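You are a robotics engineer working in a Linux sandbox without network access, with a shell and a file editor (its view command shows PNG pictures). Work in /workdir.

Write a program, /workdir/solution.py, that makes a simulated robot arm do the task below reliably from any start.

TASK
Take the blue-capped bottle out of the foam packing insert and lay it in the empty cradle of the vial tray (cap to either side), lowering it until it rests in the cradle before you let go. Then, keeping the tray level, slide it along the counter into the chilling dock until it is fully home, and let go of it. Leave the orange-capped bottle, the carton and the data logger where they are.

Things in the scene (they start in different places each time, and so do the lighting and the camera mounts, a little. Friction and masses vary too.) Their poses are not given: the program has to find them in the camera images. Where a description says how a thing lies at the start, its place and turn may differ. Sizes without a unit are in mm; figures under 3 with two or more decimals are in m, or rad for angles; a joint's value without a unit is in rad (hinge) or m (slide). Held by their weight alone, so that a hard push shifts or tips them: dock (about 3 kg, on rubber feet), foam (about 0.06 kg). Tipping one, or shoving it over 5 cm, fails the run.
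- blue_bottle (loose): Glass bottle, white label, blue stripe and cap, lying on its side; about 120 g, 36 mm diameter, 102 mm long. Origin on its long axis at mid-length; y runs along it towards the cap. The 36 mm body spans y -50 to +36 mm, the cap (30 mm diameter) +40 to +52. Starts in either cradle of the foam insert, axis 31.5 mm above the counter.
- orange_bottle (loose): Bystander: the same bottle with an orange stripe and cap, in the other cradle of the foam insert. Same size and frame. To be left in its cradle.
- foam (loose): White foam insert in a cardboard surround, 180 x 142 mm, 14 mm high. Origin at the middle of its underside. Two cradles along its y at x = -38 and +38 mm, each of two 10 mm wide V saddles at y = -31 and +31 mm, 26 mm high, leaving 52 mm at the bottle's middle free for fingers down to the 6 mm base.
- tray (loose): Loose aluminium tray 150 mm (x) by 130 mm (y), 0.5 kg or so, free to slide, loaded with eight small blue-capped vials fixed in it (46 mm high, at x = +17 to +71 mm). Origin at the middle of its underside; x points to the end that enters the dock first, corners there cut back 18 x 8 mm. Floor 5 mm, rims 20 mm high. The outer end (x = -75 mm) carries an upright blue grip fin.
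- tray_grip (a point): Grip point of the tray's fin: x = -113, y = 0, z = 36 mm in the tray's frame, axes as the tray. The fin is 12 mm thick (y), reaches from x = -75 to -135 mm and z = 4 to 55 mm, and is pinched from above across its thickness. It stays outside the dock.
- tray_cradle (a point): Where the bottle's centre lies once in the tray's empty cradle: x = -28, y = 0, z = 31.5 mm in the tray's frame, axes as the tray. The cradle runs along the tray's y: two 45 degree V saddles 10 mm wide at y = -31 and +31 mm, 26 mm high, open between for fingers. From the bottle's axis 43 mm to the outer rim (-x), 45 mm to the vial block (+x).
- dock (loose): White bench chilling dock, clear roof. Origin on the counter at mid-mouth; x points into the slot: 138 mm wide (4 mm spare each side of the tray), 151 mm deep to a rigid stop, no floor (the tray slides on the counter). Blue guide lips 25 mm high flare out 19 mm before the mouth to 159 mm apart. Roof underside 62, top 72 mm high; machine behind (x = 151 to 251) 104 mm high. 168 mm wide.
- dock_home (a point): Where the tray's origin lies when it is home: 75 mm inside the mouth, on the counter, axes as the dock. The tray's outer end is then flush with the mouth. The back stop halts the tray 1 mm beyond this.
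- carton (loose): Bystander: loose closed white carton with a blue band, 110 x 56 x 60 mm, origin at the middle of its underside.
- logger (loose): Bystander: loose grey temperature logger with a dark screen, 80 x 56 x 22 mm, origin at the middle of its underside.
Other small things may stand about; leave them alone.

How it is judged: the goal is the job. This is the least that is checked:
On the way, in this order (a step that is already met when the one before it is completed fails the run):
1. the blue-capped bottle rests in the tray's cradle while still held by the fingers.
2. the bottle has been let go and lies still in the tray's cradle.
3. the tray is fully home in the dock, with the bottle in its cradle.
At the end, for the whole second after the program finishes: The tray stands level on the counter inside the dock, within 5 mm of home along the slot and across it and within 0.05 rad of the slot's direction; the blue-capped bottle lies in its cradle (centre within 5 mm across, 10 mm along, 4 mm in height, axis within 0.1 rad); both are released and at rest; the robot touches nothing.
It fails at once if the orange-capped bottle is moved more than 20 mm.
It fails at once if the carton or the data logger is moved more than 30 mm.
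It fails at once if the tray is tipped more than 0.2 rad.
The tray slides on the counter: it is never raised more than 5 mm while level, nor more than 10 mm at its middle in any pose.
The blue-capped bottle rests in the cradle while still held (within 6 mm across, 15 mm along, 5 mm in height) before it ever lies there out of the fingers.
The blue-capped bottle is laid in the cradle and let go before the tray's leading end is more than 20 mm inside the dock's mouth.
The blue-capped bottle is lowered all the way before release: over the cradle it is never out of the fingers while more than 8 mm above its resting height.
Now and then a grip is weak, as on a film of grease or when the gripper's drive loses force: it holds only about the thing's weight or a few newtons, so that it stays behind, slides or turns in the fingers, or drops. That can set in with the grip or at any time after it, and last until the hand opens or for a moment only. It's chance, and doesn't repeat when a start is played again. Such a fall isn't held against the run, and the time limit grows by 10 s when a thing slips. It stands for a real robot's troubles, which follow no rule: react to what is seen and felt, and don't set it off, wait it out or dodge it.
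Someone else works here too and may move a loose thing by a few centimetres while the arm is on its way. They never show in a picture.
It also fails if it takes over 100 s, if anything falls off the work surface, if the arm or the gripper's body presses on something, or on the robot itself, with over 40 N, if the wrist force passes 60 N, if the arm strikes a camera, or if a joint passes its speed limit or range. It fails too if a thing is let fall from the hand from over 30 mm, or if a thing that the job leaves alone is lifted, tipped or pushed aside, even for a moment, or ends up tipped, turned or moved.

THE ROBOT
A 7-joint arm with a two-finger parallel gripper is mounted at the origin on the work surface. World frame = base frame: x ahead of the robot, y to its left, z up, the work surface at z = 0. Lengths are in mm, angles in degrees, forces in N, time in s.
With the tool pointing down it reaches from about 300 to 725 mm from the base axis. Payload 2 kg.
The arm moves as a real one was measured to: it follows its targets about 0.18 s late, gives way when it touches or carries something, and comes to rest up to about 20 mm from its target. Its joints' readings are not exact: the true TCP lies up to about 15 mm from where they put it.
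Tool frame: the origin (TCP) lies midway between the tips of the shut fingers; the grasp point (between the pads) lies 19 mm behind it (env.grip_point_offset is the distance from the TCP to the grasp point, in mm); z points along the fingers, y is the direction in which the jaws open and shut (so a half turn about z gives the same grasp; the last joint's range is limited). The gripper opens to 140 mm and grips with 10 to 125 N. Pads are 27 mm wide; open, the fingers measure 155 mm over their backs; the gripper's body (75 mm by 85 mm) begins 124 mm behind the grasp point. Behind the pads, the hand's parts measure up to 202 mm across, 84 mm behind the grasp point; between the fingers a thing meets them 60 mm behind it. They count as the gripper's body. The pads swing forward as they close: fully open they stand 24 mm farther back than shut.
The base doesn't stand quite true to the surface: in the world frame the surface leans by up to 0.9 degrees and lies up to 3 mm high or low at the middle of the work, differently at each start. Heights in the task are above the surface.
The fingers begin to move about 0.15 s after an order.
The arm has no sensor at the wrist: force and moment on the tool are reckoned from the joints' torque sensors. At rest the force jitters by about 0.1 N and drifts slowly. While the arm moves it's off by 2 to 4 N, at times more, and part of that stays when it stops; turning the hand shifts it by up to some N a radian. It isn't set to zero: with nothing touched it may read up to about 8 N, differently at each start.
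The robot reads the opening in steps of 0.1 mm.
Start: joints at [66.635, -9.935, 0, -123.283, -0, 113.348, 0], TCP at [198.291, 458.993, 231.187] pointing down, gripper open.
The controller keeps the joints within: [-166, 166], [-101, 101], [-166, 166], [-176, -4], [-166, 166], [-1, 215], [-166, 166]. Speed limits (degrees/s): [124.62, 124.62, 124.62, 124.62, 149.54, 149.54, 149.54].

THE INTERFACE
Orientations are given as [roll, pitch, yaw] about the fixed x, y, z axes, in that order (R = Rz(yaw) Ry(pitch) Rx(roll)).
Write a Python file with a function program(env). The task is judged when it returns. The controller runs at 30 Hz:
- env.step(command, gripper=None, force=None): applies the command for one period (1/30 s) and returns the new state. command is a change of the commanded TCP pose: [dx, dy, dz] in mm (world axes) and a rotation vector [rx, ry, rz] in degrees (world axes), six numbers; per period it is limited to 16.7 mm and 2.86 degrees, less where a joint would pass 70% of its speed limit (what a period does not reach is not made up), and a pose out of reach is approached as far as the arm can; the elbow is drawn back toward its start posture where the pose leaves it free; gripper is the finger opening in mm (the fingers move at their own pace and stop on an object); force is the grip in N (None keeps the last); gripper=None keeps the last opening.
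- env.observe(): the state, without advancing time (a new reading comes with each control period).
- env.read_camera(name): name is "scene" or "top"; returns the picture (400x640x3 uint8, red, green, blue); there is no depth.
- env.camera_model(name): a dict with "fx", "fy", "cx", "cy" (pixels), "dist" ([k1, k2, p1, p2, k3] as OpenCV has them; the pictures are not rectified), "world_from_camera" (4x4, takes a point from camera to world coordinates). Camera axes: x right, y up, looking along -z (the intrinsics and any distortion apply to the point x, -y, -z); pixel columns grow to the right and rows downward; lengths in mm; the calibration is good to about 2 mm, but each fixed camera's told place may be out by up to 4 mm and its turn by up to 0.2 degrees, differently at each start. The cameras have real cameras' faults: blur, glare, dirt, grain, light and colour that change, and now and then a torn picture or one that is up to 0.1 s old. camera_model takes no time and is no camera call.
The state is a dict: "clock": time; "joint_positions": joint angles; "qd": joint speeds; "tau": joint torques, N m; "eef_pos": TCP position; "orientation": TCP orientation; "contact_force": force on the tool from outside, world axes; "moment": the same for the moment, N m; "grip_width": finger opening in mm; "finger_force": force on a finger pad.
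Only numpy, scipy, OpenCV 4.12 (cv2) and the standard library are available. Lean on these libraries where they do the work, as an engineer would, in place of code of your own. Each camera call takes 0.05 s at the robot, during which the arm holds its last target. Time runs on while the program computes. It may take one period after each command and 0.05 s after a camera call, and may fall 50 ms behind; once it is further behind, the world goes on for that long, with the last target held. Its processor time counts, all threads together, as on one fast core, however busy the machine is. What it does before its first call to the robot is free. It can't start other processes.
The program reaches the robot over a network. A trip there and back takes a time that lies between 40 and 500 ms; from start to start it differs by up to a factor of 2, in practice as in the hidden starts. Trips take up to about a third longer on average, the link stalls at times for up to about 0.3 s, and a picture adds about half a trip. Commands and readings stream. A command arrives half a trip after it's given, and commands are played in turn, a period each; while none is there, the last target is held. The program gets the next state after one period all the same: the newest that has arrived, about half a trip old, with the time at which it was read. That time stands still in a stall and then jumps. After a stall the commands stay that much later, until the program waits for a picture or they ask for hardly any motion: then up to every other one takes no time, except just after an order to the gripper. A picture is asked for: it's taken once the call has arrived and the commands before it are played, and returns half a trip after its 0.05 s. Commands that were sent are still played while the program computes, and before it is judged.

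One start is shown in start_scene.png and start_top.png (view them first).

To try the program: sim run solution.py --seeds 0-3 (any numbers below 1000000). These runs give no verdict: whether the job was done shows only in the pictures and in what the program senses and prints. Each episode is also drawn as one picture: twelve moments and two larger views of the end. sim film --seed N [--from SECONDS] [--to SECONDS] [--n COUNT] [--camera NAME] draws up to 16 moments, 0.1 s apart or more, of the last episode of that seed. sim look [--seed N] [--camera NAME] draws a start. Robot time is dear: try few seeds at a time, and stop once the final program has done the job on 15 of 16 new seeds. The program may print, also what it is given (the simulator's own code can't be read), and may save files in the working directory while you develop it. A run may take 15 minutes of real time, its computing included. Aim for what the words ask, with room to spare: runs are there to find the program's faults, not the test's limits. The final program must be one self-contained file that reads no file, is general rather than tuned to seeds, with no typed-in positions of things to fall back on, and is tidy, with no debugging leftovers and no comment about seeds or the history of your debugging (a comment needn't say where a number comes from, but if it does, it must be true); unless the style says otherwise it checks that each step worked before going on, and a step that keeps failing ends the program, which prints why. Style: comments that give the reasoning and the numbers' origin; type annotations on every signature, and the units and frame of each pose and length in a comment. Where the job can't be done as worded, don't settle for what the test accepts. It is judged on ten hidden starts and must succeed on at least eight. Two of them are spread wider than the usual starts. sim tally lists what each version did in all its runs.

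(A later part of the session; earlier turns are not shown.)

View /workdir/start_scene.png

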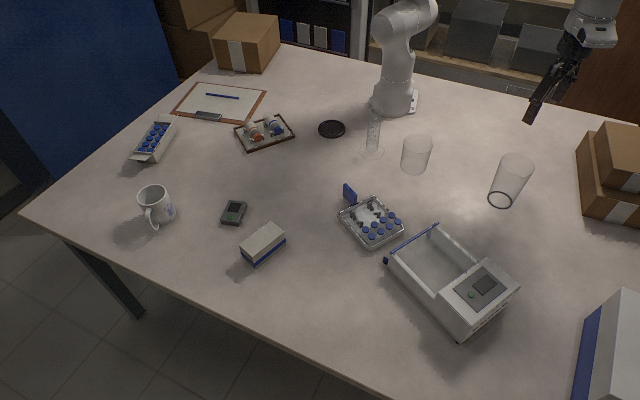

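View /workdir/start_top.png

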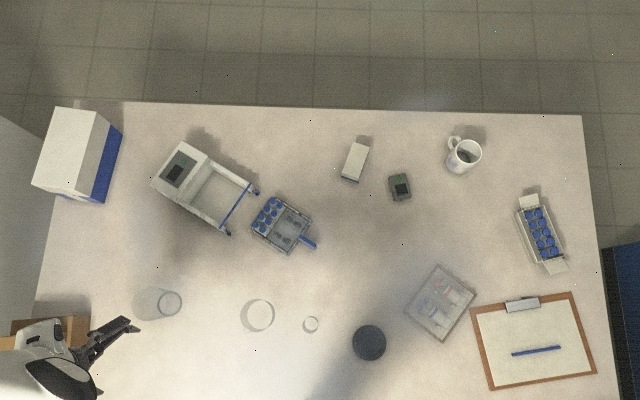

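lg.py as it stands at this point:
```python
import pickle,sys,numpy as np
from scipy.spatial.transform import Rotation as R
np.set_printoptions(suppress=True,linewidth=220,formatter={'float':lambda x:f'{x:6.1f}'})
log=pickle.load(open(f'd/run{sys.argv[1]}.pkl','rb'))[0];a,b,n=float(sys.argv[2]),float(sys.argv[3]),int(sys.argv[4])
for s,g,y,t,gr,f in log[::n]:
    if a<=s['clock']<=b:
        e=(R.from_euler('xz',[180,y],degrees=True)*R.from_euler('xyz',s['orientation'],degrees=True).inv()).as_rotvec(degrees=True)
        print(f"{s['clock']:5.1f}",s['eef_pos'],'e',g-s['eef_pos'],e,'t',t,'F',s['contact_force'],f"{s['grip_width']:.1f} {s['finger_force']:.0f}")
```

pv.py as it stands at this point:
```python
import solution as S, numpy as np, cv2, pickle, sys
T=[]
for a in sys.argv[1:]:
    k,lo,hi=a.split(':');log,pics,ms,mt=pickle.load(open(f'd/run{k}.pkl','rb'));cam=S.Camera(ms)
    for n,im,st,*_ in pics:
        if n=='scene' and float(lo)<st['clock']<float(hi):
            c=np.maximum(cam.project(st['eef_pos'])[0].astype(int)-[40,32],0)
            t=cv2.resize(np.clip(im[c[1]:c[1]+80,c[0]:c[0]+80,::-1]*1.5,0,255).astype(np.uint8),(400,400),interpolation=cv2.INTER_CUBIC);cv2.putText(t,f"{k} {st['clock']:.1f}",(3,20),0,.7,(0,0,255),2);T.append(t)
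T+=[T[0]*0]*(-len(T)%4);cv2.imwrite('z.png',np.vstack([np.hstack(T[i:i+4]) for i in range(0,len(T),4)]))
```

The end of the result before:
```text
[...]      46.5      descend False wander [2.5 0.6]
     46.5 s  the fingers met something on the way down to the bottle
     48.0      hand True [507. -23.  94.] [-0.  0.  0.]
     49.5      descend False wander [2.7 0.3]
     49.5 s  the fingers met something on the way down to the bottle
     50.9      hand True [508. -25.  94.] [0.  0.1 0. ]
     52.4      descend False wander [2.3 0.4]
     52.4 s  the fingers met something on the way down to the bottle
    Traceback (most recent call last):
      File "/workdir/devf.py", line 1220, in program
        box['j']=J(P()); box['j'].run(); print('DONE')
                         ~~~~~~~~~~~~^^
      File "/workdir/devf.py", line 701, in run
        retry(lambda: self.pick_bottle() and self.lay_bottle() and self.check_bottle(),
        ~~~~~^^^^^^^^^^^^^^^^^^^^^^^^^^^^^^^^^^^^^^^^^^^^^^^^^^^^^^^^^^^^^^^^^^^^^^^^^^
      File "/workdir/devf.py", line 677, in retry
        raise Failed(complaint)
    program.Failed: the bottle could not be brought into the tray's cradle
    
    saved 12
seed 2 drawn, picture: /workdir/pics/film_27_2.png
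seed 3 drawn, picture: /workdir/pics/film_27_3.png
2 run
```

```bash
cd /workdir; wc -l solution.py; python3 lg.py 12 18.8 23.3 4; echo; python3 lg.py 12 38 40.8 4; python3 pv.py 12:18:25 12:37:46
```

View /workdir/z.png

```text
1187 solution.py
 19.0 [ 416.7 -284.2   87.4] e [  -5.7   -2.3   -0.7] [  -0.9    0.0   -0.2] t [   0.3   -0.7   -0.4   -0.0    0.0    0.0] F [   2.8   -1.5    0.0] 66.0 0
 19.1 [ 416.7 -284.2   87.4] e [  -5.6   -2.5   -0.7] [  -0.9    0.0   -0.2] t [  -0.6   -1.1   -0.5   -0.0    0.0    0.0] F [   2.5   -1.3    0.0] 66.0 0
 19.3 [ 416.8 -284.1   87.4] e [  -5.7   -2.6   -0.7] [  -0.9    0.0   -0.2] t [  -1.5   -1.5   -0.6   -0.0    0.0    0.0] F [   2.4   -1.4    0.3] 66.0 0
 19.4 [ 416.9 -284.4   87.5] e [  -5.9   -2.3   -0.8] [  -0.9    0.1   -0.2] t [  -2.4   -1.9   -0.8   -0.0    0.0    0.0] F [   2.2   -1.7    0.5] 66.0 0
 19.5 [ 416.4 -284.9   87.4] e [  -5.4   -1.7   -0.7] [  -0.9    0.0   -0.1] t [  -3.3   -2.2   -0.9   -0.0    0.0    0.0] F [   2.2   -1.6    0.3] 66.0 0
 19.7 [ 415.4 -285.5   87.0] e [  -4.3   -1.1   -0.3] [  -0.9    0.0   -0.0] t [  -3.9   -2.4   -0.9   -0.0    0.0    0.0] F [   2.7   -1.1    0.6] 66.0 0
 19.8 [ 414.6 -286.0   86.9] e [  -3.5   -0.7   -0.2] [  -0.9    0.0    0.0] t [  -4.5   -2.5   -1.0   -0.0    0.0    0.0] F [   2.4   -0.3    0.5] 66.0 0
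 20.0 [ 413.8 -286.3   86.9] e [  -2.7   -0.4   -0.5] [  -0.9    0.0    0.1] t [  -5.1   -2.6   -1.0   -0.0    0.0    0.0] F [   2.5    0.6    1.3] 66.0 0
 20.1 [ 413.1 -286.4   86.9] e [  -2.0   -0.3   -3.1] [  -0.9    0.0    0.1] t [  -5.5   -2.7   -1.0   -0.0    0.0    0.0] F [   1.9    0.7    1.3] 66.0 0
 20.2 [ 412.5 -286.5   86.8] e [  -1.5   -0.2   -7.7] [  -0.9    0.0    0.1] t [  -5.7   -2.7   -1.0   -0.0    0.0    0.0] F [   1.4    0.2    1.4] 66.0 0
 20.3 [ 411.6 -286.3   86.2] e [  -0.5   -0.4  -13.5] [  -0.9   -0.0    0.1] t [  -5.9   -2.7   -1.0   -0.0    0.0    0.0] F [  -0.2    0.4    1.8] 66.0 0
 20.5 [ 409.5 -285.2   83.4] e [   1.6   -1.4  -18.4] [  -1.0   -0.1    0.1] t [  -5.9   -2.9   -1.0   -0.0    0.0    0.0] F [   0.9    0.9   -0.8] 66.0 0
 20.6 [ 407.9 -284.4   80.0] e [   3.2   -2.3  -23.4] [  -1.0   -0.1    0.1] t [  -5.5   -3.1   -1.0   -0.0    0.0    0.0] F [   1.4   -0.4    0.2] 66.0 0
 20.8 [ 406.8 -283.9   75.8] e [   4.3   -2.7  -28.1] [  -0.9    0.0    0.1] t [  -4.9   -3.5   -1.0   -0.0    0.0    0.0] F [  -0.2   -0.3    1.7] 66.0 0
 20.9 [ 406.2 -284.0   68.8] e [   4.9   -2.7  -29.9] [  -0.8    0.0    0.0] t [  -4.2   -4.0   -1.0   -0.0    0.0    0.0] F [   1.6    0.0    0.3] 66.0 0
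 21.0 [ 406.0 -284.4   61.4] e [   5.1   -2.3  -30.8] [  -0.7   -0.0    0.0] t [  -3.4   -4.4   -1.0   -0.0    0.0    0.0] F [   1.7    1.1    0.0] 66.0 0
 21.1 [ 406.1 -285.1   51.7] e [   5.0   -1.6  -28.5] [  -0.6   -0.1   -0.0] t [  -2.6   -4.7   -1.0   -0.0    0.0    0.0] F [  -0.4   -0.1    1.4] 66.0 0
 21.3 [ 406.5 -285.9   42.1] e [   4.6   -0.8  -24.9] [  -0.5   -0.2   -0.1] t [  -1.8   -4.9   -1.0   -0.0    0.0    0.0] F [   0.1   -0.9    3.0] 66.0 0
 21.4 [ 406.9 -286.6   33.7] e [   4.1   -0.1  -20.7] [  -0.4   -0.3   -0.1] t [  -1.1   -5.0   -1.0   -0.0    0.0    0.0] F [   1.9   -1.5    0.4] 66.0 0
 21.6 [ 407.5 -287.1   26.1] e [   3.6    0.5  -15.1] [  -0.4   -0.3   -0.1] t [  -0.5   -5.0   -1.0   -0.0    0.0    0.0] F [   0.5   -0.6    0.7] 66.0 0
 21.7 [ 407.8 -287.4   21.2] e [   3.3    0.7  -10.2] [  -0.4   -0.4   -0.2] t [   0.1   -4.9   -1.0   -0.0    0.0    0.0] F [   0.0   -0.3    0.4] 66.0 0
 21.8 [ 408.2 -287.4   15.1] e [   2.9    0.7   -4.1] [  -0.4   -0.4   -0.2] t [   0.5   -4.8   -1.0   -0.0    0.0    0.0] F [   1.1    1.0    2.2] 66.0 0
 21.9 [ 408.5 -287.3   13.1] e [   2.6    0.7   -2.2] [  -0.3   -0.4   -0.3] t [   0.9   -4.7   -1.3   -0.0    0.0    0.0] F [   1.0    0.7    1.7] 66.0 0
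 22.1 [ 409.3 -287.4   12.7] e [   1.8    0.7   -1.8] [  -0.3   -0.3   -0.3] t [   1.3   -4.6   -1.6   -0.0    0.0    0.0] F [   1.0    1.0    1.2] 66.0 0
 22.2 [ 410.0 -287.6   12.9] e [   1.1    0.9   -2.0] [  -0.3   -0.2   -0.3] t [   1.5   -4.4   -1.9   -0.0    0.0    0.0] F [   0.7    0.4    1.3] 66.0 0
 22.4 [ 411.5 -288.2   13.6] e [  -0.4    1.5   -2.7] [  -0.2   -0.0   -0.3] t [   1.5   -4.4   -1.9   -0.0    0.0    0.0] F [   0.5    0.8    2.0] 66.0 0
 22.5 [ 412.8 -288.8   14.4] e [  -1.7    2.1   -3.5] [  -0.1    0.1   -0.4] t [   1.5   -4.4   -1.9   -0.0    0.0    0.0] F [  -0.5    1.0    1.3] 66.0 0
 22.6 [ 413.5 -289.0   14.8] e [  -2.4    2.3   -3.9] [  -0.1    0.1   -0.4] t [   1.5   -4.4   -1.9   -0.0    0.0    0.0] F [  -0.1    0.8    1.4] 66.0 0
 22.7 [ 414.2 -289.3   15.1] e [  -3.1    2.7   -4.1] [  -0.0    0.2   -0.4] t [   1.5   -4.4   -1.9   -0.0    0.0    0.0] F [   0.3    0.8    3.0] 33.7 40
 22.9 [ 414.5 -289.5   15.2] e [  -3.4    2.8   -4.2] [  -0.0    0.3   -0.4] t [   1.5   -4.4   -1.9   -0.0    0.0    0.0] F [   0.3    1.2    1.4] 33.7 40
 23.0 [ 414.5 -289.5   15.2] e [  -3.4    2.8   -0.6] [  -0.0    0.3   -0.4] t [   1.1   -4.1   -2.0   -0.0    0.0    0.0] F [   0.5    1.1    1.5] 33.7 40
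 23.1 [ 414.5 -289.5   15.2] e [  -3.4    2.8    9.1] [  -0.1    0.3   -0.4] t [   0.6   -3.7   -2.0   -0.0    0.0    0.0] F [   0.5    1.1    1.5] 33.7 40
 23.3 [ 414.5 -289.5   15.2] e [  -3.4    2.8   22.5] [  -0.1    0.3   -0.3] t [   0.0   -3.2   -2.0   -0.0    0.0    0.0] F [   0.5    1.4    1.4] 33.7 40

 38.1 [ 502.4  -32.9   82.5] e [   1.1    6.0    6.9] [   1.2   -0.5    1.6] t [  -0.2   -1.9   -2.7   -0.0    0.1    0.0] F [   1.0   -1.0    1.6] 66.0 0
 38.2 [ 502.4  -32.9   82.5] e [   1.1    6.0    6.9] [   1.2   -0.5    1.6] t [   0.0   -1.0   -1.7   -0.0    0.1    0.0] F [   0.9   -1.5    1.6] 66.0 0
 38.3 [ 503.0  -32.4   83.4] e [   0.5    5.5    6.0] [   1.2   -0.4    0.4] t [   0.2   -0.0   -0.8   -0.0    0.1    0.0] F [   1.8   -1.9   -0.1] 66.0 0
 38.5 [ 504.1  -31.6   85.5] e [  -0.6    4.7    3.9] [   1.1   -0.1   -0.0] t [   0.2    0.8    0.1   -0.0    0.1    0.0] F [   1.2   -2.5    0.1] 66.0 0
 38.6 [ 505.3  -30.5   87.9] e [  -1.8    3.6    1.4] [   1.0    0.1   -0.2] t [   0.1    1.5    0.5   -0.0    0.1    0.0] F [   1.4   -2.1    0.0] 66.0 0
 38.7 [ 506.0  -29.8   89.0] e [  -2.5    2.9    0.4] [   1.0    0.3   -0.2] t [  -0.2    1.9    0.7   -0.0    0.1    0.0] F [   2.4   -1.6    0.4] 66.0 0
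 38.9 [ 506.6  -29.0   89.8] e [  -3.1    2.1   -0.5] [   1.0    0.4   -0.2] t [  -0.6    2.3    0.7   -0.0    0.1    0.0] F [   1.3   -1.8    0.4] 66.0 0
 39.0 [ 506.7  -28.5   89.9] e [  -3.1    1.6   -1.2] [   0.9    0.4   -0.3] t [  -1.1    2.6    0.6   -0.0    0.1    0.0] F [   1.4   -1.5    0.3] 66.0 0
 39.1 [ 506.7  -28.2   89.9] e [  -3.1    1.3   -4.1] [   0.9    0.4   -0.3] t [  -1.6    2.8    0.5   -0.0    0.1    0.0] F [   1.8   -1.0    1.0] 66.0 0
 39.3 [ 506.5  -27.9   89.8] e [  -3.0    1.0   -8.8] [   0.9    0.4   -0.3] t [  -2.1    3.0    0.5   -0.0    0.1    0.0] F [   2.0   -0.9    1.0] 66.0 0
 39.4 [ 505.7  -27.6   89.2] e [  -2.2    0.7  -14.6] [   0.9    0.3   -0.3] t [  -2.6    3.2    0.5   -0.0    0.1    0.0] F [   2.3   -0.2    1.2] 66.0 0
 39.5 [ 504.1  -27.2   87.9] e [  -0.5    0.3  -20.9] [   0.9    0.1   -0.3] t [  -2.8    3.3    0.5   -0.0    0.1    0.0] F [   1.8   -0.4    1.9] 66.0 0
 39.7 [ 501.6  -26.7   85.5] e [   1.9   -0.2  -26.9] [   0.8   -0.1   -0.3] t [  -2.8    3.3    0.5   -0.0    0.1    0.0] F [   1.3   -1.0    2.9] 66.0 0
 39.8 [ 500.4  -26.3   81.1] e [   3.1   -0.6  -31.4] [   0.8   -0.1   -0.4] t [  -2.4    3.2    0.5   -0.0    0.1    0.0] F [   0.2   -1.9    2.2] 66.0 0
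 39.9 [ 499.6  -25.9   73.5] e [   3.9   -1.0  -32.9] [   0.9   -0.1   -0.4] t [  -1.8    3.1    0.5   -0.0    0.1    0.0] F [  -0.9   -2.0    2.1] 66.0 0
 40.1 [ 499.4  -25.7   65.5] e [   4.2   -1.2  -33.7] [   0.9   -0.1   -0.4] t [  -1.2    2.9    0.5   -0.0    0.1    0.0] F [   1.3   -1.5    0.7] 66.0 0
 40.2 [ 499.5  -25.5   55.9] e [   4.0   -1.4  -32.3] [   1.0   -0.1   -0.6] t [  -0.5    2.7    0.5   -0.0    0.1    0.0] F [   0.6   -1.4   -0.1] 66.0 0
 40.3 [ 499.9  -25.7   48.3] e [   3.6   -1.2  -32.1] [   0.9   -0.2   -0.7] t [   0.1    2.5    0.5   -0.0    0.1    0.0] F [  -2.0   -2.3   11.2] 66.0 7
 40.5 [ 502.3  -25.5   48.9] e [   1.2   -1.4   11.7] [   0.7    0.2   -0.7] t [   0.5    2.3    0.0   -0.0    0.1    0.0] F [  -2.0   -2.5   11.5] 66.0 6
 40.6 [ 503.3  -25.7   48.8] e [   0.3   -1.2   32.9] [   0.7    0.4   -0.7] t [   0.7    2.1    0.0   -0.0    0.1    0.0] F [  -2.9   -3.2   14.9] 66.0 8
 40.7 [ 505.0  -26.1   49.0] e [  -1.3   -1.1   40.1] [   0.6    0.6   -0.8] t [   0.6    1.9    0.0   -0.0    0.1    0.0] F [  -3.2   -1.4   11.0] 66.0 6
```

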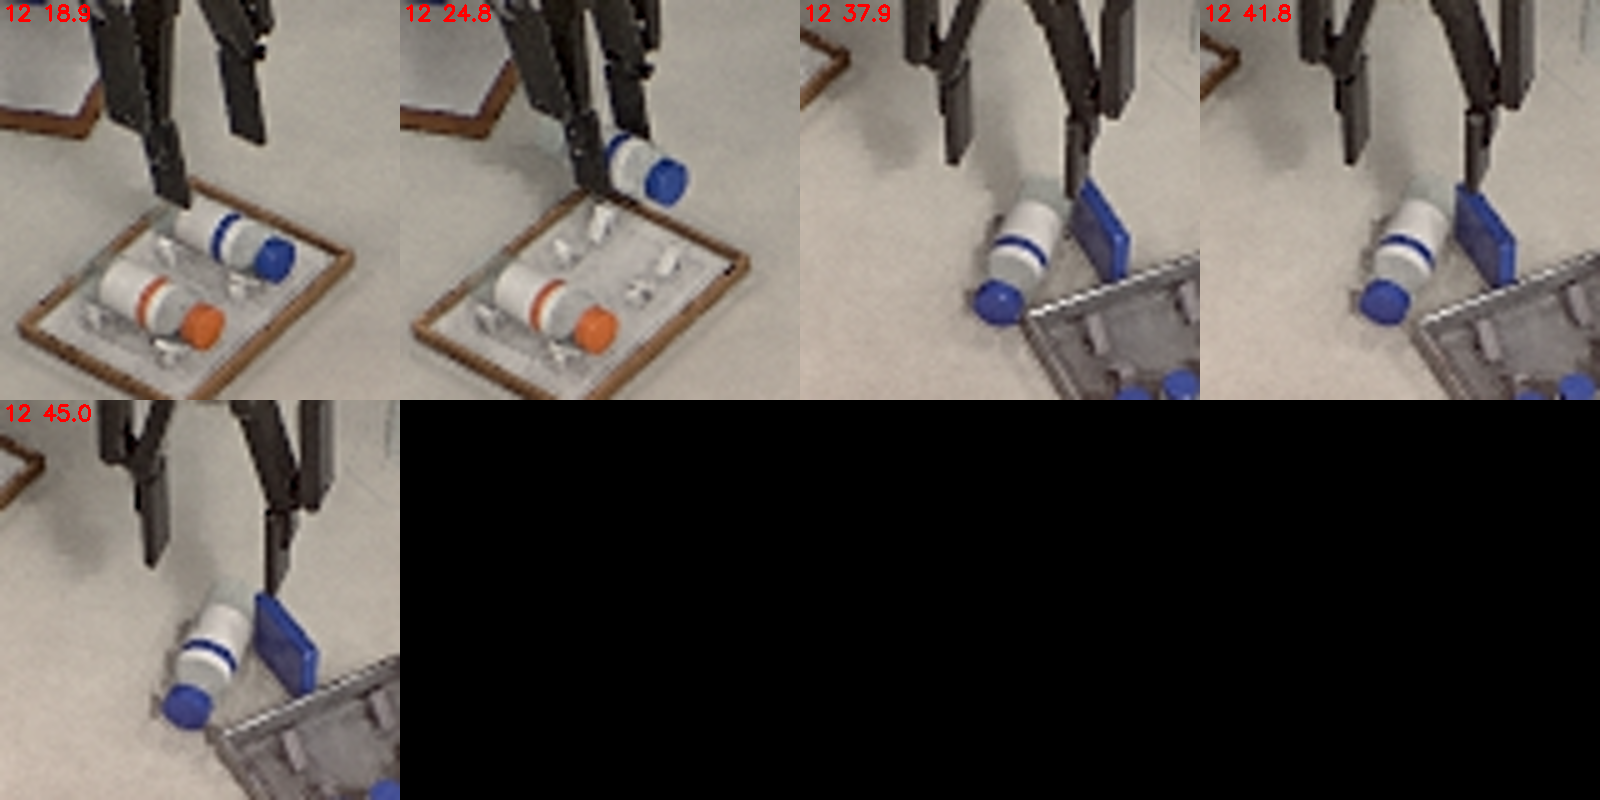

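```bash
cd /workdir && ls && sed -n 1,420p solution.py
```

```bash
cd /workdir && sed -n 420,800p solution.py
```

```bash
cd /workdir && sed -n 800,1200p solution.py
```

```bash
cd /workdir && cat tail.py f1.py tune.py lg.py pv.py; sim tally
```

```text
cap.py
d
dev.py
devf.py
ex1.py
ex2.py
f1.py
fit2.py
fitarm.py
fs.py
g1.py
g2.py
g3.py
hv.py
idf.py
kin.py
lg.py
m_scene.png
m_top.png
new_tail.txt
o_dock.png
o_foam.png
o_tray.png
off1.py
off2.py
offarm.py
p1.py
p2.py
p3.py
p4.py
p5.py
p6.py
pics
pv.py
q5.py
solution.py
start_scene.png
start_top.png
tail.py
tune.py
util.py
v2.py
vis.py
z.png
z2.png
"""Lay the blue-capped bottle in the vial tray and slide the tray into the chilling dock.

Things are found by drawing a model of their coloured parts and matching it to the pictures.
The arm hides its work from the top camera, so that camera only helps to search; everything is
measured with the scene camera. The hand is measured with the same camera, and touches the bare
counter twice to supply the depth which one camera lacks, so the errors of the camera mount, of
the counter's lean and of the joint readings all cancel.

Units: mm, degrees, N, s. Frames:
  counter frame: the world as the scene camera sees it, taking the counter to be z = 0.
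  arm frame:     the world as the joint readings give it. HandEye converts between the two.
  own frame:     a thing's frame as the task describes it; for the hand, the tool frame.
"""
from __future__ import annotations

from collections import deque
from dataclasses import dataclass, replace
from itertools import product
from typing import Any, Callable, Iterable, Sequence

import cv2
import numpy as np
from numpy.typing import ArrayLike
from scipy.optimize import least_squares
from scipy.spatial.transform import Rotation

Array = np.ndarray
Span = tuple[float, float]  # two bounds along one axis, mm

UP = np.array([0.0, 0.0, 1.0])
RATE = 30  # control periods per second

# Places from the task's description, mm, each in its thing's own frame.
TRAY_FLOOR = (-28.0, 0.0, 5.0)  # between the saddles
TRAY_GRIP = (-113.0, 0.0, 36.0)
HOME_X = 75.0  # the tray's origin when home, along the dock's x
BOTTLE_RADIUS = 18.0
FIN_THICKNESS = 12.0

REACH = (300.0, 725.0)  # mm from the base axis, tool pointing down
HOVER = 90.0  # fingertip height, mm, counter frame: clears the carton (60) and the roof (72)
WIDE_OPENING = 66.0  # mm: 15 spare each side of the bottle, 17 from a finger's back to its neighbour
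TRAY_OPENING = 54.0  # mm: 9 spare each side of the bottle, 8 from a finger's back to the tray's rim
FIN_OPENING = 50.0  # mm
GRIP = 40.0  # N
TRIES = 4  # per step
GOOD_MATCH = 0.6  # correlation of model and picture; things in plain view give 0.8 to 0.95


class Failed(Exception):
    """The job cannot go on; the message says why."""


# ---------------------------------------------------------------------------------- geometry

def wrap(angle: float) -> float:
    """The same angle within -180..180 degrees."""
    return (angle + 180.0) % 360.0 - 180.0


def bearing(point: Array) -> float:
    """Direction of a point or vector about z, degrees."""
    return float(np.degrees(np.arctan2(point[1], point[0])))


def unit(vector: Array) -> Array:
    return vector / (np.linalg.norm(vector) + 1e-9)


@dataclass(frozen=True)
class Pose:
    """A thing's own frame in the counter frame: origin in mm, turn Rz(yaw) Rx(roll) in degrees."""
    origin: Array
    yaw: float
    roll: float = 0.0

    @property
    def axes(self) -> Array:
        return Rotation.from_euler("xz", [self.roll, self.yaw], degrees=True).as_matrix()

    @property
    def level(self) -> Pose:
        return replace(self, roll=0.0)

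    def to_counter(self, points: ArrayLike) -> Array:
        return np.asarray(points) @ self.axes.T + self.origin

    def to_own(self, points: ArrayLike) -> Array:
        return (np.asarray(points) - self.origin) @ self.axes

    def moved(self, x: float, y: float, z: float = 0.0, yaw: float = 0.0, roll: float = 0.0) -> Pose:
        """Shifted by mm along its own level axes and the vertical, then turned by degrees."""
        return Pose(self.level.to_counter([x, y, z]), self.yaw + yaw, self.roll + roll)


@dataclass(frozen=True)
class Solid:
    """A convex part: its corners (mm) and how strongly it shows in the map it is matched to."""
    corners: Array
    shade: float = 1.0
    layer: int = 0  # lower layers are drawn first; within a layer, far parts first


def box(x: Span, y: Span, z: Span, shade: float = 1.0, layer: int = 0) -> Solid:
    return Solid(np.array(list(product(x, y, z)), float), shade, layer)


def cylinder(axis: int, centre: ArrayLike, radius: float, span: Span, shade: float = 1.0) -> Solid:
    """A cylinder along axis 0, 1 or 2; centre holds its other two coordinates. All in mm."""
    angles = np.linspace(0, 2 * np.pi, 16, endpoint=False)
    ring = radius * np.c_[np.cos(angles), np.sin(angles)] + centre
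    return Solid(np.vstack([np.insert(ring, axis, end, axis=1) for end in span]), shade)


def placed(solids: Sequence[Solid], pose: Pose) -> list[Solid]:
    """Solids taken from their own frame to the counter frame."""
    axes = pose.axes
    return [replace(s, corners=s.corners @ axes.T + pose.origin) for s in solids]


def probes(xs: Iterable[float], ys: Iterable[float], z: float, lit: bool) -> list[tuple[float, ...]]:
    """A grid of points (mm, own frame) that should, or should not, show a thing's colour."""
    return [(x, y, z, float(lit)) for x, y in product(xs, ys)]


@dataclass(frozen=True, eq=False)
class Model:
    """What a thing looks like, in its own frame: solids for measuring, probes for searching."""
    name: str
    colour: str
    solids: list[Solid]
    probes: list[tuple[float, ...]]


# Sizes that the task does not give (vial caps, stripe, label, the bar on the dock's roof edge,
# its green button, the cardboard's thickness, the linkage) were measured in the cameras' pictures.
VIAL_X, VIAL_Y = (30.7, 57.3), (-45, -15, 15, 45)
TRAY = Model(
    "tray", "blue",
    [cylinder(2, xy, 10.2, (41, 46)) for xy in product(VIAL_X, VIAL_Y)]
    + [box((-135, -75), (-6, 6), (4, 55)), box((-75, -72), (-65, 65), (0, 20), 0)],
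    probes(VIAL_X, VIAL_Y, 46, True) + probes((-85, -105, -125), (0,), 52, True)
    + probes((-85, -105, -125), (-35, 35), 52, False) + probes(VIAL_X, (-72, 72), 46, False)
    + probes((4, 84), VIAL_Y, 46, False) + probes((44,), (-30, 0, 30), 46, False))
DOCK = Model(
    "dock", "blue",
    [box((0, 3), (-84.5, 84.5), (62, 72)), cylinder(2, (200.5, -35), 6, (104, 108), 0.8)]
    + [Solid(np.array([(x, side * (y + t), z) for x, y in ((0, 69), (-19, 79.5))
                       for t in (0, 3) for z in (0, 25)]), 0.7) for side in (-1, 1)]
    + [box((1, 30), (side * 69, side * 84), (0, 62), 0) for side in (-1, 1)],
    probes((2,), range(-75, 76, 25), 70, True) + probes((-14, 18), range(-75, 76, 25), 70, False)
    + probes((2,), (-100, 100), 70, False))
FOAM = Model(
    "foam", "brown",
    [box((-90, 90), (-71, 71), (0, 6), 1, -2), box((-87, 87), (-68, 68), (6, 6), 0, -1)]
    + [box((side * 87, side * 90), (-71, 71), (6, 14)) for side in (-1, 1)]
    + [box((-90, 90), (side * 68, side * 71), (6, 14)) for side in (-1, 1)],
    probes((-88, 88), (-50, -17, 17, 50), 10, True) + probes((-75, -38, 0, 38, 75), (-69, 69), 10, True)
    + probes((-106, 106), (-40, 0, 40), 10, False) + probes((-70, 0, 70), (-87, 87), 10, False)
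    + probes((-72, 0, 72), (-45,), 10, False) + probes((-72, 0, 72), (45,), 10, False))
BOTTLE = Model(
    "blue-capped bottle", "blue",
    [cylinder(1, (0, 0), 15, (40, 52)), cylinder(1, (0, 0), 18.3, (8, 15)),
     cylinder(1, (0, 0), 18.2, (-25, 8), 0), cylinder(1, (0, 0), 18.2, (15, 23), 0)],
    probes((-7, 0, 7), (46,), 8, True) + probes((-5, 5), (11.5,), 17, True)
    + probes((-30, 30), (11.5, 46), 8, False) + probes((0,), (-25, -8, 76), 17, False))
BOTTLE_OUTLINE = [cylinder(1, (0, 0), 21, (-52, 55))]
# Where a seated bottle's middle lies, mm, own frame; its axis runs along y.
CRADLES = {FOAM: [(-38.0, 0.0, 31.5), (38.0, 0.0, 31.5)], TRAY: [(-28.0, 0.0, 31.5)]}


def fingers(opening: float, margin: float = 0.0) -> list[Solid]:
    """The two fingers in the tool frame, grown by a margin. All in mm."""
    # They swing on links 100 mm long and stand 24 mm back at the full 140 mm.
    tip = np.sqrt(100.0 ** 2 - (0.464 * opening) ** 2) - 100.0
    return [box((-12.7 - margin, 12.7 + margin),
                (side * (opening / 2 - margin), side * (opening / 2 + 7 + margin)),
                (tip - 65, tip + margin)) for side in (-1, 1)]


def linkage(opening: float) -> list[Solid]:
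    """Generous bounds of the hand above its fingers, in the tool frame. All in mm."""
    outline = ((opening / 2 - 4, -48), (opening / 2 + 28, -53), (opening / 4 + 75, -130), (0, -150))
    return [Solid(np.array([(x, side * y, z) for x in (-22, 22) for y, z in outline]))
            for side in (-1, 1)] + [cylinder(2, (0, 0), 55, (-330, -140))]


# ------------------------------------------------------------------------------------ vision

class Camera:
    """A calibrated camera; it takes points in mm in the counter frame to pixels."""

    def __init__(self, model: dict[str, Any]) -> None:
        pose = np.array(model["world_from_camera"], float)
        self.position = pose[:3, 3]
        self.axes = pose[:3, :3] * [1, -1, -1]  # OpenCV's camera axes
        self.matrix = np.array([[model["fx"], 0, model["cx"]], [0, model["fy"], model["cy"]], [0, 0, 1]])
        self.distortion = np.array(model["dist"], float)

    def project(self, points: Array) -> Array:
        local = (points.reshape(-1, 3) - self.position) @ self.axes
        return cv2.projectPoints(local, np.zeros(3), np.zeros(3), self.matrix, self.distortion)[0][:, 0]

    def across(self, point: Array) -> Array:
        """The two unit vectors, sideways and upwards, along which a picture can measure a point."""
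        ray = unit(point - self.position)
        sideways = unit(np.cross(ray, UP))
        return np.array([sideways, np.cross(sideways, ray)])

    def draw(self, solids: Sequence[Solid], corner: ArrayLike, size: ArrayLike, fine: int = 4) -> Array:
        """The solids' shades in a window (pixels), oversampled and blurred like the pictures."""
        width, height = size
        canvas = np.zeros((height * fine, width * fine), np.float32)
        for solid in sorted(solids, key=lambda s: (s.layer, -np.linalg.norm(s.corners.mean(0) - self.position))):
            pixels = (self.project(solid.corners) - corner + 0.5) * fine - 0.5
            outline = cv2.convexHull(np.round(pixels * 16).astype(np.int32))
            cv2.fillConvexPoly(canvas, outline, solid.shade, shift=4)
        return cv2.GaussianBlur(cv2.resize(canvas, (width, height), interpolation=cv2.INTER_AREA), (0, 0), 0.9)

    def covered(self, solids: Sequence[Solid], corner: ArrayLike, size: ArrayLike) -> Array:
        """Which pixels of a window the solids cover."""
        return self.draw([Solid(s.corners) for s in solids], corner, size, fine=1) > 0.15

    def plan_view(self, image: Array, xs: Array, ys: Array, z: float) -> Array:
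        """The image sampled on a level grid (mm, counter frame), indexed [x, y]."""
        camera_from_cell = self.axes.T @ np.c_[[0, ys[1] - ys[0], 0], [xs[1] - xs[0], 0, 0],
                                               [xs[0], ys[0], z] - self.position]
        columns, rows = cv2.initUndistortRectifyMap(self.matrix, self.distortion, np.linalg.inv(camera_from_cell),
                                                    np.eye(3), (len(ys), len(xs)), cv2.CV_32F)
        return cv2.remap(image, columns, rows, cv2.INTER_LINEAR)


class Picture:
    """One view, as maps of how blue, brown and dark each pixel is, whatever the light."""

    def __init__(self, camera: Camera, rgb: Array) -> None:
        self.camera = camera
        self.size = rgb.shape[1::-1]
        # The median of a wide neighbourhood is the bare counter: the local white.
        white = cv2.medianBlur(cv2.resize(rgb, None, fx=0.25, fy=0.25, interpolation=cv2.INTER_AREA), 19)
        smooth = cv2.GaussianBlur(rgb.astype(np.float32), (0, 0), 0.6)
        red, green, blue = cv2.split(smooth / (cv2.resize(white, self.size).astype(np.float32) + 1))
        # Green counts as blue so that the dock's button shows too.
        tint = 2 * (blue - red + np.maximum(green - np.maximum(red, blue), 0)) / (red + green + blue + 1)
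        # Coloured things are bright in one channel at least; the black fingers are in none.
        dark = np.clip(0.85 - np.maximum(np.maximum(red, green), blue), 0, None)
        self.maps = {"blue": np.maximum(tint, 0), "brown": np.maximum(-tint, 0), "dark": dark,
                     "grey": (red + green + blue) / 3}

    def covered(self, solids: Sequence[Solid]) -> Array:
        """Which pixels the solids cover."""
        return self.camera.covered(solids, (0, 0), self.size)


def normalised(values: Array) -> Array:
    return unit(values - values.mean())


def fit(pictures: Sequence[Picture], colour: str, shape: Callable[[Array], list[Solid]], count: int,
        hidden: Sequence[Solid] = ()) -> tuple[Array, float]:
    """Adjust a shape's parameters (mm or degrees, from zero) until its drawing matches the pictures.

    Pixels behind the hidden solids are left out. Returns the parameters and the correlation.
    """
    def compare_with(picture: Picture, solids: list[Solid]) -> Callable[[list[Solid]], Array]:
        camera = picture.camera
        pixels = camera.project(np.vstack([s.corners for s in solids])).astype(int)
        corner = np.clip(pixels.min(0) - 7, 0, np.subtract(picture.size, 2))
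        end = np.clip(pixels.max(0) + 8, corner + 2, picture.size)
        size = end - corner
        used = cv2.dilate(camera.draw(solids, corner, size), np.ones((9, 9))) > 0.1
        used &= ~camera.covered(hidden, corner, size)
        if used.sum() < 30:
            return lambda _: np.ones(2)  # out of sight: the cost of no correlation at all
        seen = normalised(picture.maps[colour][corner[1]:end[1], corner[0]:end[0]][used].astype(float))
        return lambda drawn: normalised(camera.draw(drawn, corner, size)[used].astype(float)) - seen

    def residual(parameters: Array) -> Array:
        solids = shape(parameters)
        return np.concatenate([compare(solids) for compare in comparisons])

    def jacobian(parameters: Array) -> Array:
        # The drawing changes in quarter pixels, so the differences need steps as wide as that.
        return np.stack([residual(parameters + step) - residual(parameters - step)
                         for step in 0.75 * np.eye(count)], 1) / 1.5

    parameters = np.zeros(count)
    for _ in range(2):  # the second round centres the compared pixels on the first one's result
        comparisons = [compare_with(picture, shape(parameters)) for picture in pictures]
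        result = least_squares(residual, parameters, jacobian, x_scale=3.0, ftol=3e-3, max_nfev=8)
        shift, parameters = np.abs(result.x - parameters).max(), result.x
        if shift < 3:
            break
    return parameters, 1.0 - result.cost / len(pictures)


def refine(picture: Picture, model: Model, guess: Pose, hidden: Sequence[Solid] = ()) -> tuple[Pose, float]:
    """The pose near a guess, at the same height, that matches best, and its correlation."""
    def pose(p: Array) -> Pose:
        return guess.moved(p[0], p[1], yaw=p[2])

    parameters, match = fit([picture], model.colour, lambda p: placed(model.solids, pose(p)), 3, hidden)
    return pose(parameters), match


GRID = 4.0  # mm between the places that a search tries; its turns are 4 degrees apart


def search(pictures: Sequence[Picture], model: Model, centre: Array, half: Span, yaws: Array,
           hidden: Sequence[Solid] = ()) -> Pose:
    """The rough pose, within half (mm in x, y) of centre and at its height, whose probes match best."""
    points = np.array(model.probes)
    weights = normalised(points[:, 3]).astype(np.float32)
    pad = int(np.hypot(points[:, 0], points[:, 1]).max() / GRID) + 1
    nx, ny = (2 * int(h / GRID) + 1 for h in half)
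    xs, ys = (c + GRID * (np.arange(-pad, n + pad) - n // 2) for c, n in zip(centre, (nx, ny)))
    total = np.zeros((len(yaws), nx, ny), np.float32)
    for picture in pictures:
        image = picture.maps[model.colour] * ~picture.covered(hidden)
        image = cv2.GaussianBlur(image, (0, 0), 0.8)
        plans = {z: picture.camera.plan_view(image, xs, ys, centre[2] + z) for z in set(points[:, 2])}
        for scores, yaw in zip(total, yaws):
            cells = np.round(Pose(np.zeros(3), yaw).to_counter(points[:, :3]) / GRID).astype(int) + pad
            values = np.stack([plans[z][i:i + nx, j:j + ny] for (i, j, _), z in zip(cells, points[:, 2])])
            # Correlation, with a floor under the spread so that faint grain cannot score.
            spread = np.einsum("pxy,pxy->xy", values, values) - values.sum(0) ** 2 / len(points)
            match = np.einsum("p,pxy->xy", weights, values) / np.sqrt(spread + len(points) * 0.03 ** 2)
            # The first picture sets the place; the cameras disagree on it by up to about 16 mm.
            scores += match if picture is pictures[0] else cv2.dilate(match, np.ones((9, 9)))
    k, i, j = np.unravel_index(total.argmax(), total.shape)
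    return Pose(np.array([xs[i + pad], ys[j + pad], centre[2]]), float(yaws[k]))


def search_everywhere(pictures: Sequence[Picture], model: Model, yaws: Array, z: float = 0.0) -> Pose:
    """Search all of the counter ahead that the arm can reach, for an origin at height z (mm)."""
    return search(pictures, model, np.array([470.0, 0.0, z]), (320, 680), yaws)


def track(picture: Picture, model: Model, last: Pose, hidden: Sequence[Solid]) -> tuple[Pose, float]:
    """Measure a thing again, allowing for someone having moved it by some centimetres."""
    rough = search([picture], model, last.origin, (72, 72), last.yaw + np.arange(-32, 33, 4), hidden)
    guesses = [last] if np.linalg.norm(rough.origin - last.origin) < 5 else [last, rough]
    return max((refine(picture, model, guess, hidden) for guess in guesses), key=lambda found: found[1])


def seated_bottle(picture: Picture, cradles: Sequence[Pose], hidden: Sequence[Solid]) -> Pose | None:
    """The bottle's pose if it lies in one of the cradles, which fix all but its place along them."""
    def fitted(seat: Pose) -> tuple[Pose, float]:
        (along,), match = fit([picture], "blue", lambda p: placed(BOTTLE.solids, seat.moved(0, p[0])), 1, hidden)
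        return seat.moved(0, along), match

    pose, match = max((fitted(cradle.moved(0, 0, yaw=half)) for cradle, half in product(cradles, (0, 180))),
                      key=lambda found: found[1])
    return pose if match > GOOD_MATCH + 0.1 else None


def cap_shift(picture: Picture, bottle: Pose, hidden: Sequence[Solid]) -> tuple[float, float, float] | None:
    """How far (mm) the bottle's cap is seen from its place in a pose; None if it is not seen.

    Returns the whole shift across the line of sight, the slide along the bottle's axis that
    best explains it, and what that leaves unexplained.
    """
    across = picture.camera.across(bottle.origin)

    def fitted(start: Array) -> tuple[Array, float]:
        def shape(p: Array) -> list[Solid]:
            return placed(BOTTLE.solids, replace(bottle, origin=bottle.origin + (start + p) @ across))

        shift, match = fit([picture], "blue", shape, 2, hidden)
        return start + shift, match

    shift, match = fitted(np.zeros(2))
    if match < GOOD_MATCH + 0.2:  # a tilt carries the cap out of one fit's range
        shift, match = max([(shift, match)] + [fitted(np.array([0.0, up])) for up in (-22, -11, 11, 22)],
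                           key=lambda found: found[1])
    if match < GOOD_MATCH:
        return None
    axis = across @ bottle.axes[:, 1]  # never short: the camera looks down on the bottle
    along = shift @ axis / (axis @ axis)
    return np.linalg.norm(shift), along, np.linalg.norm(shift - along * axis)


def bare_spot(pictures: Sequence[Picture], wish: Array) -> Array:
    """A point of the counter near wish (mm, counter frame) with no edge in sight around it."""
    xs, ys = (c + np.arange(-300, 301, GRID) for c in wish[:2])
    x, y = np.meshgrid(xs, ys, indexing="ij")
    distance, radius = np.hypot(x - wish[0], y - wish[1]), np.hypot(x, y)
    cost = np.where((distance < 210) & (radius > REACH[0] + 110) & (radius < REACH[1] - 75), distance, np.inf)
    for picture in pictures:
        grey = cv2.GaussianBlur(cv2.medianBlur(picture.maps["grey"], 3), (0, 0), 1.0)
        edges = picture.camera.plan_view(np.hypot(*np.gradient(grey)), xs, ys, 0.0)
        # 56 mm must be free; 84 mm is worth a detour, in case something is moved meanwhile.
        for clearance, weight in ((56, 4000), (84, 600)):
            disc = cv2.getStructuringElement(cv2.MORPH_ELLIPSE, (2 * int(clearance / GRID) + 1,) * 2)
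            cost += weight * cv2.dilate(edges, disc)
    i, j = np.unravel_index(cost.argmin(), cost.shape)
    return np.array([xs[i], ys[j], 0.0])


# ------------------------------------------------------------------------------------ motion

# The arm is a Franka Panda. Its Denavit-Hartenberg table (modified form): a and d in mm, twist in
# degrees. With the TCP 350.9 mm beyond the last frame it reproduces the robot's own readings.
LINKS = ((0, 333, 0), (0, 0, -90), (0, 316, 90), (82.5, 0, 90), (-82.5, 384, -90), (0, 0, 90), (88, 0, 90))
TOOL_LENGTH = 350.9


def kinematics(joints: Array) -> tuple[Array, Array]:
    """For joint angles in degrees: the TCP (mm, arm frame) and its Jacobian (mm and degrees per degree)."""
    turns = Rotation.from_euler("XZ", np.c_[np.array(LINKS)[:, 2], joints], degrees=True).as_matrix()
    frame, origin, origins, axes = np.eye(3), np.zeros(3), [], []
    for (a, d, _), turn in zip(LINKS, turns):
        origin, frame = origin + a * frame[:, 0], frame @ turn
        origin = origin + d * frame[:, 2]
        origins.append(origin)
        axes.append(frame[:, 2])
    tcp = origin + TOOL_LENGTH * frame[:, 2]
    return tcp, np.c_[np.radians(np.cross(axes, tcp - origins)), axes].T
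```

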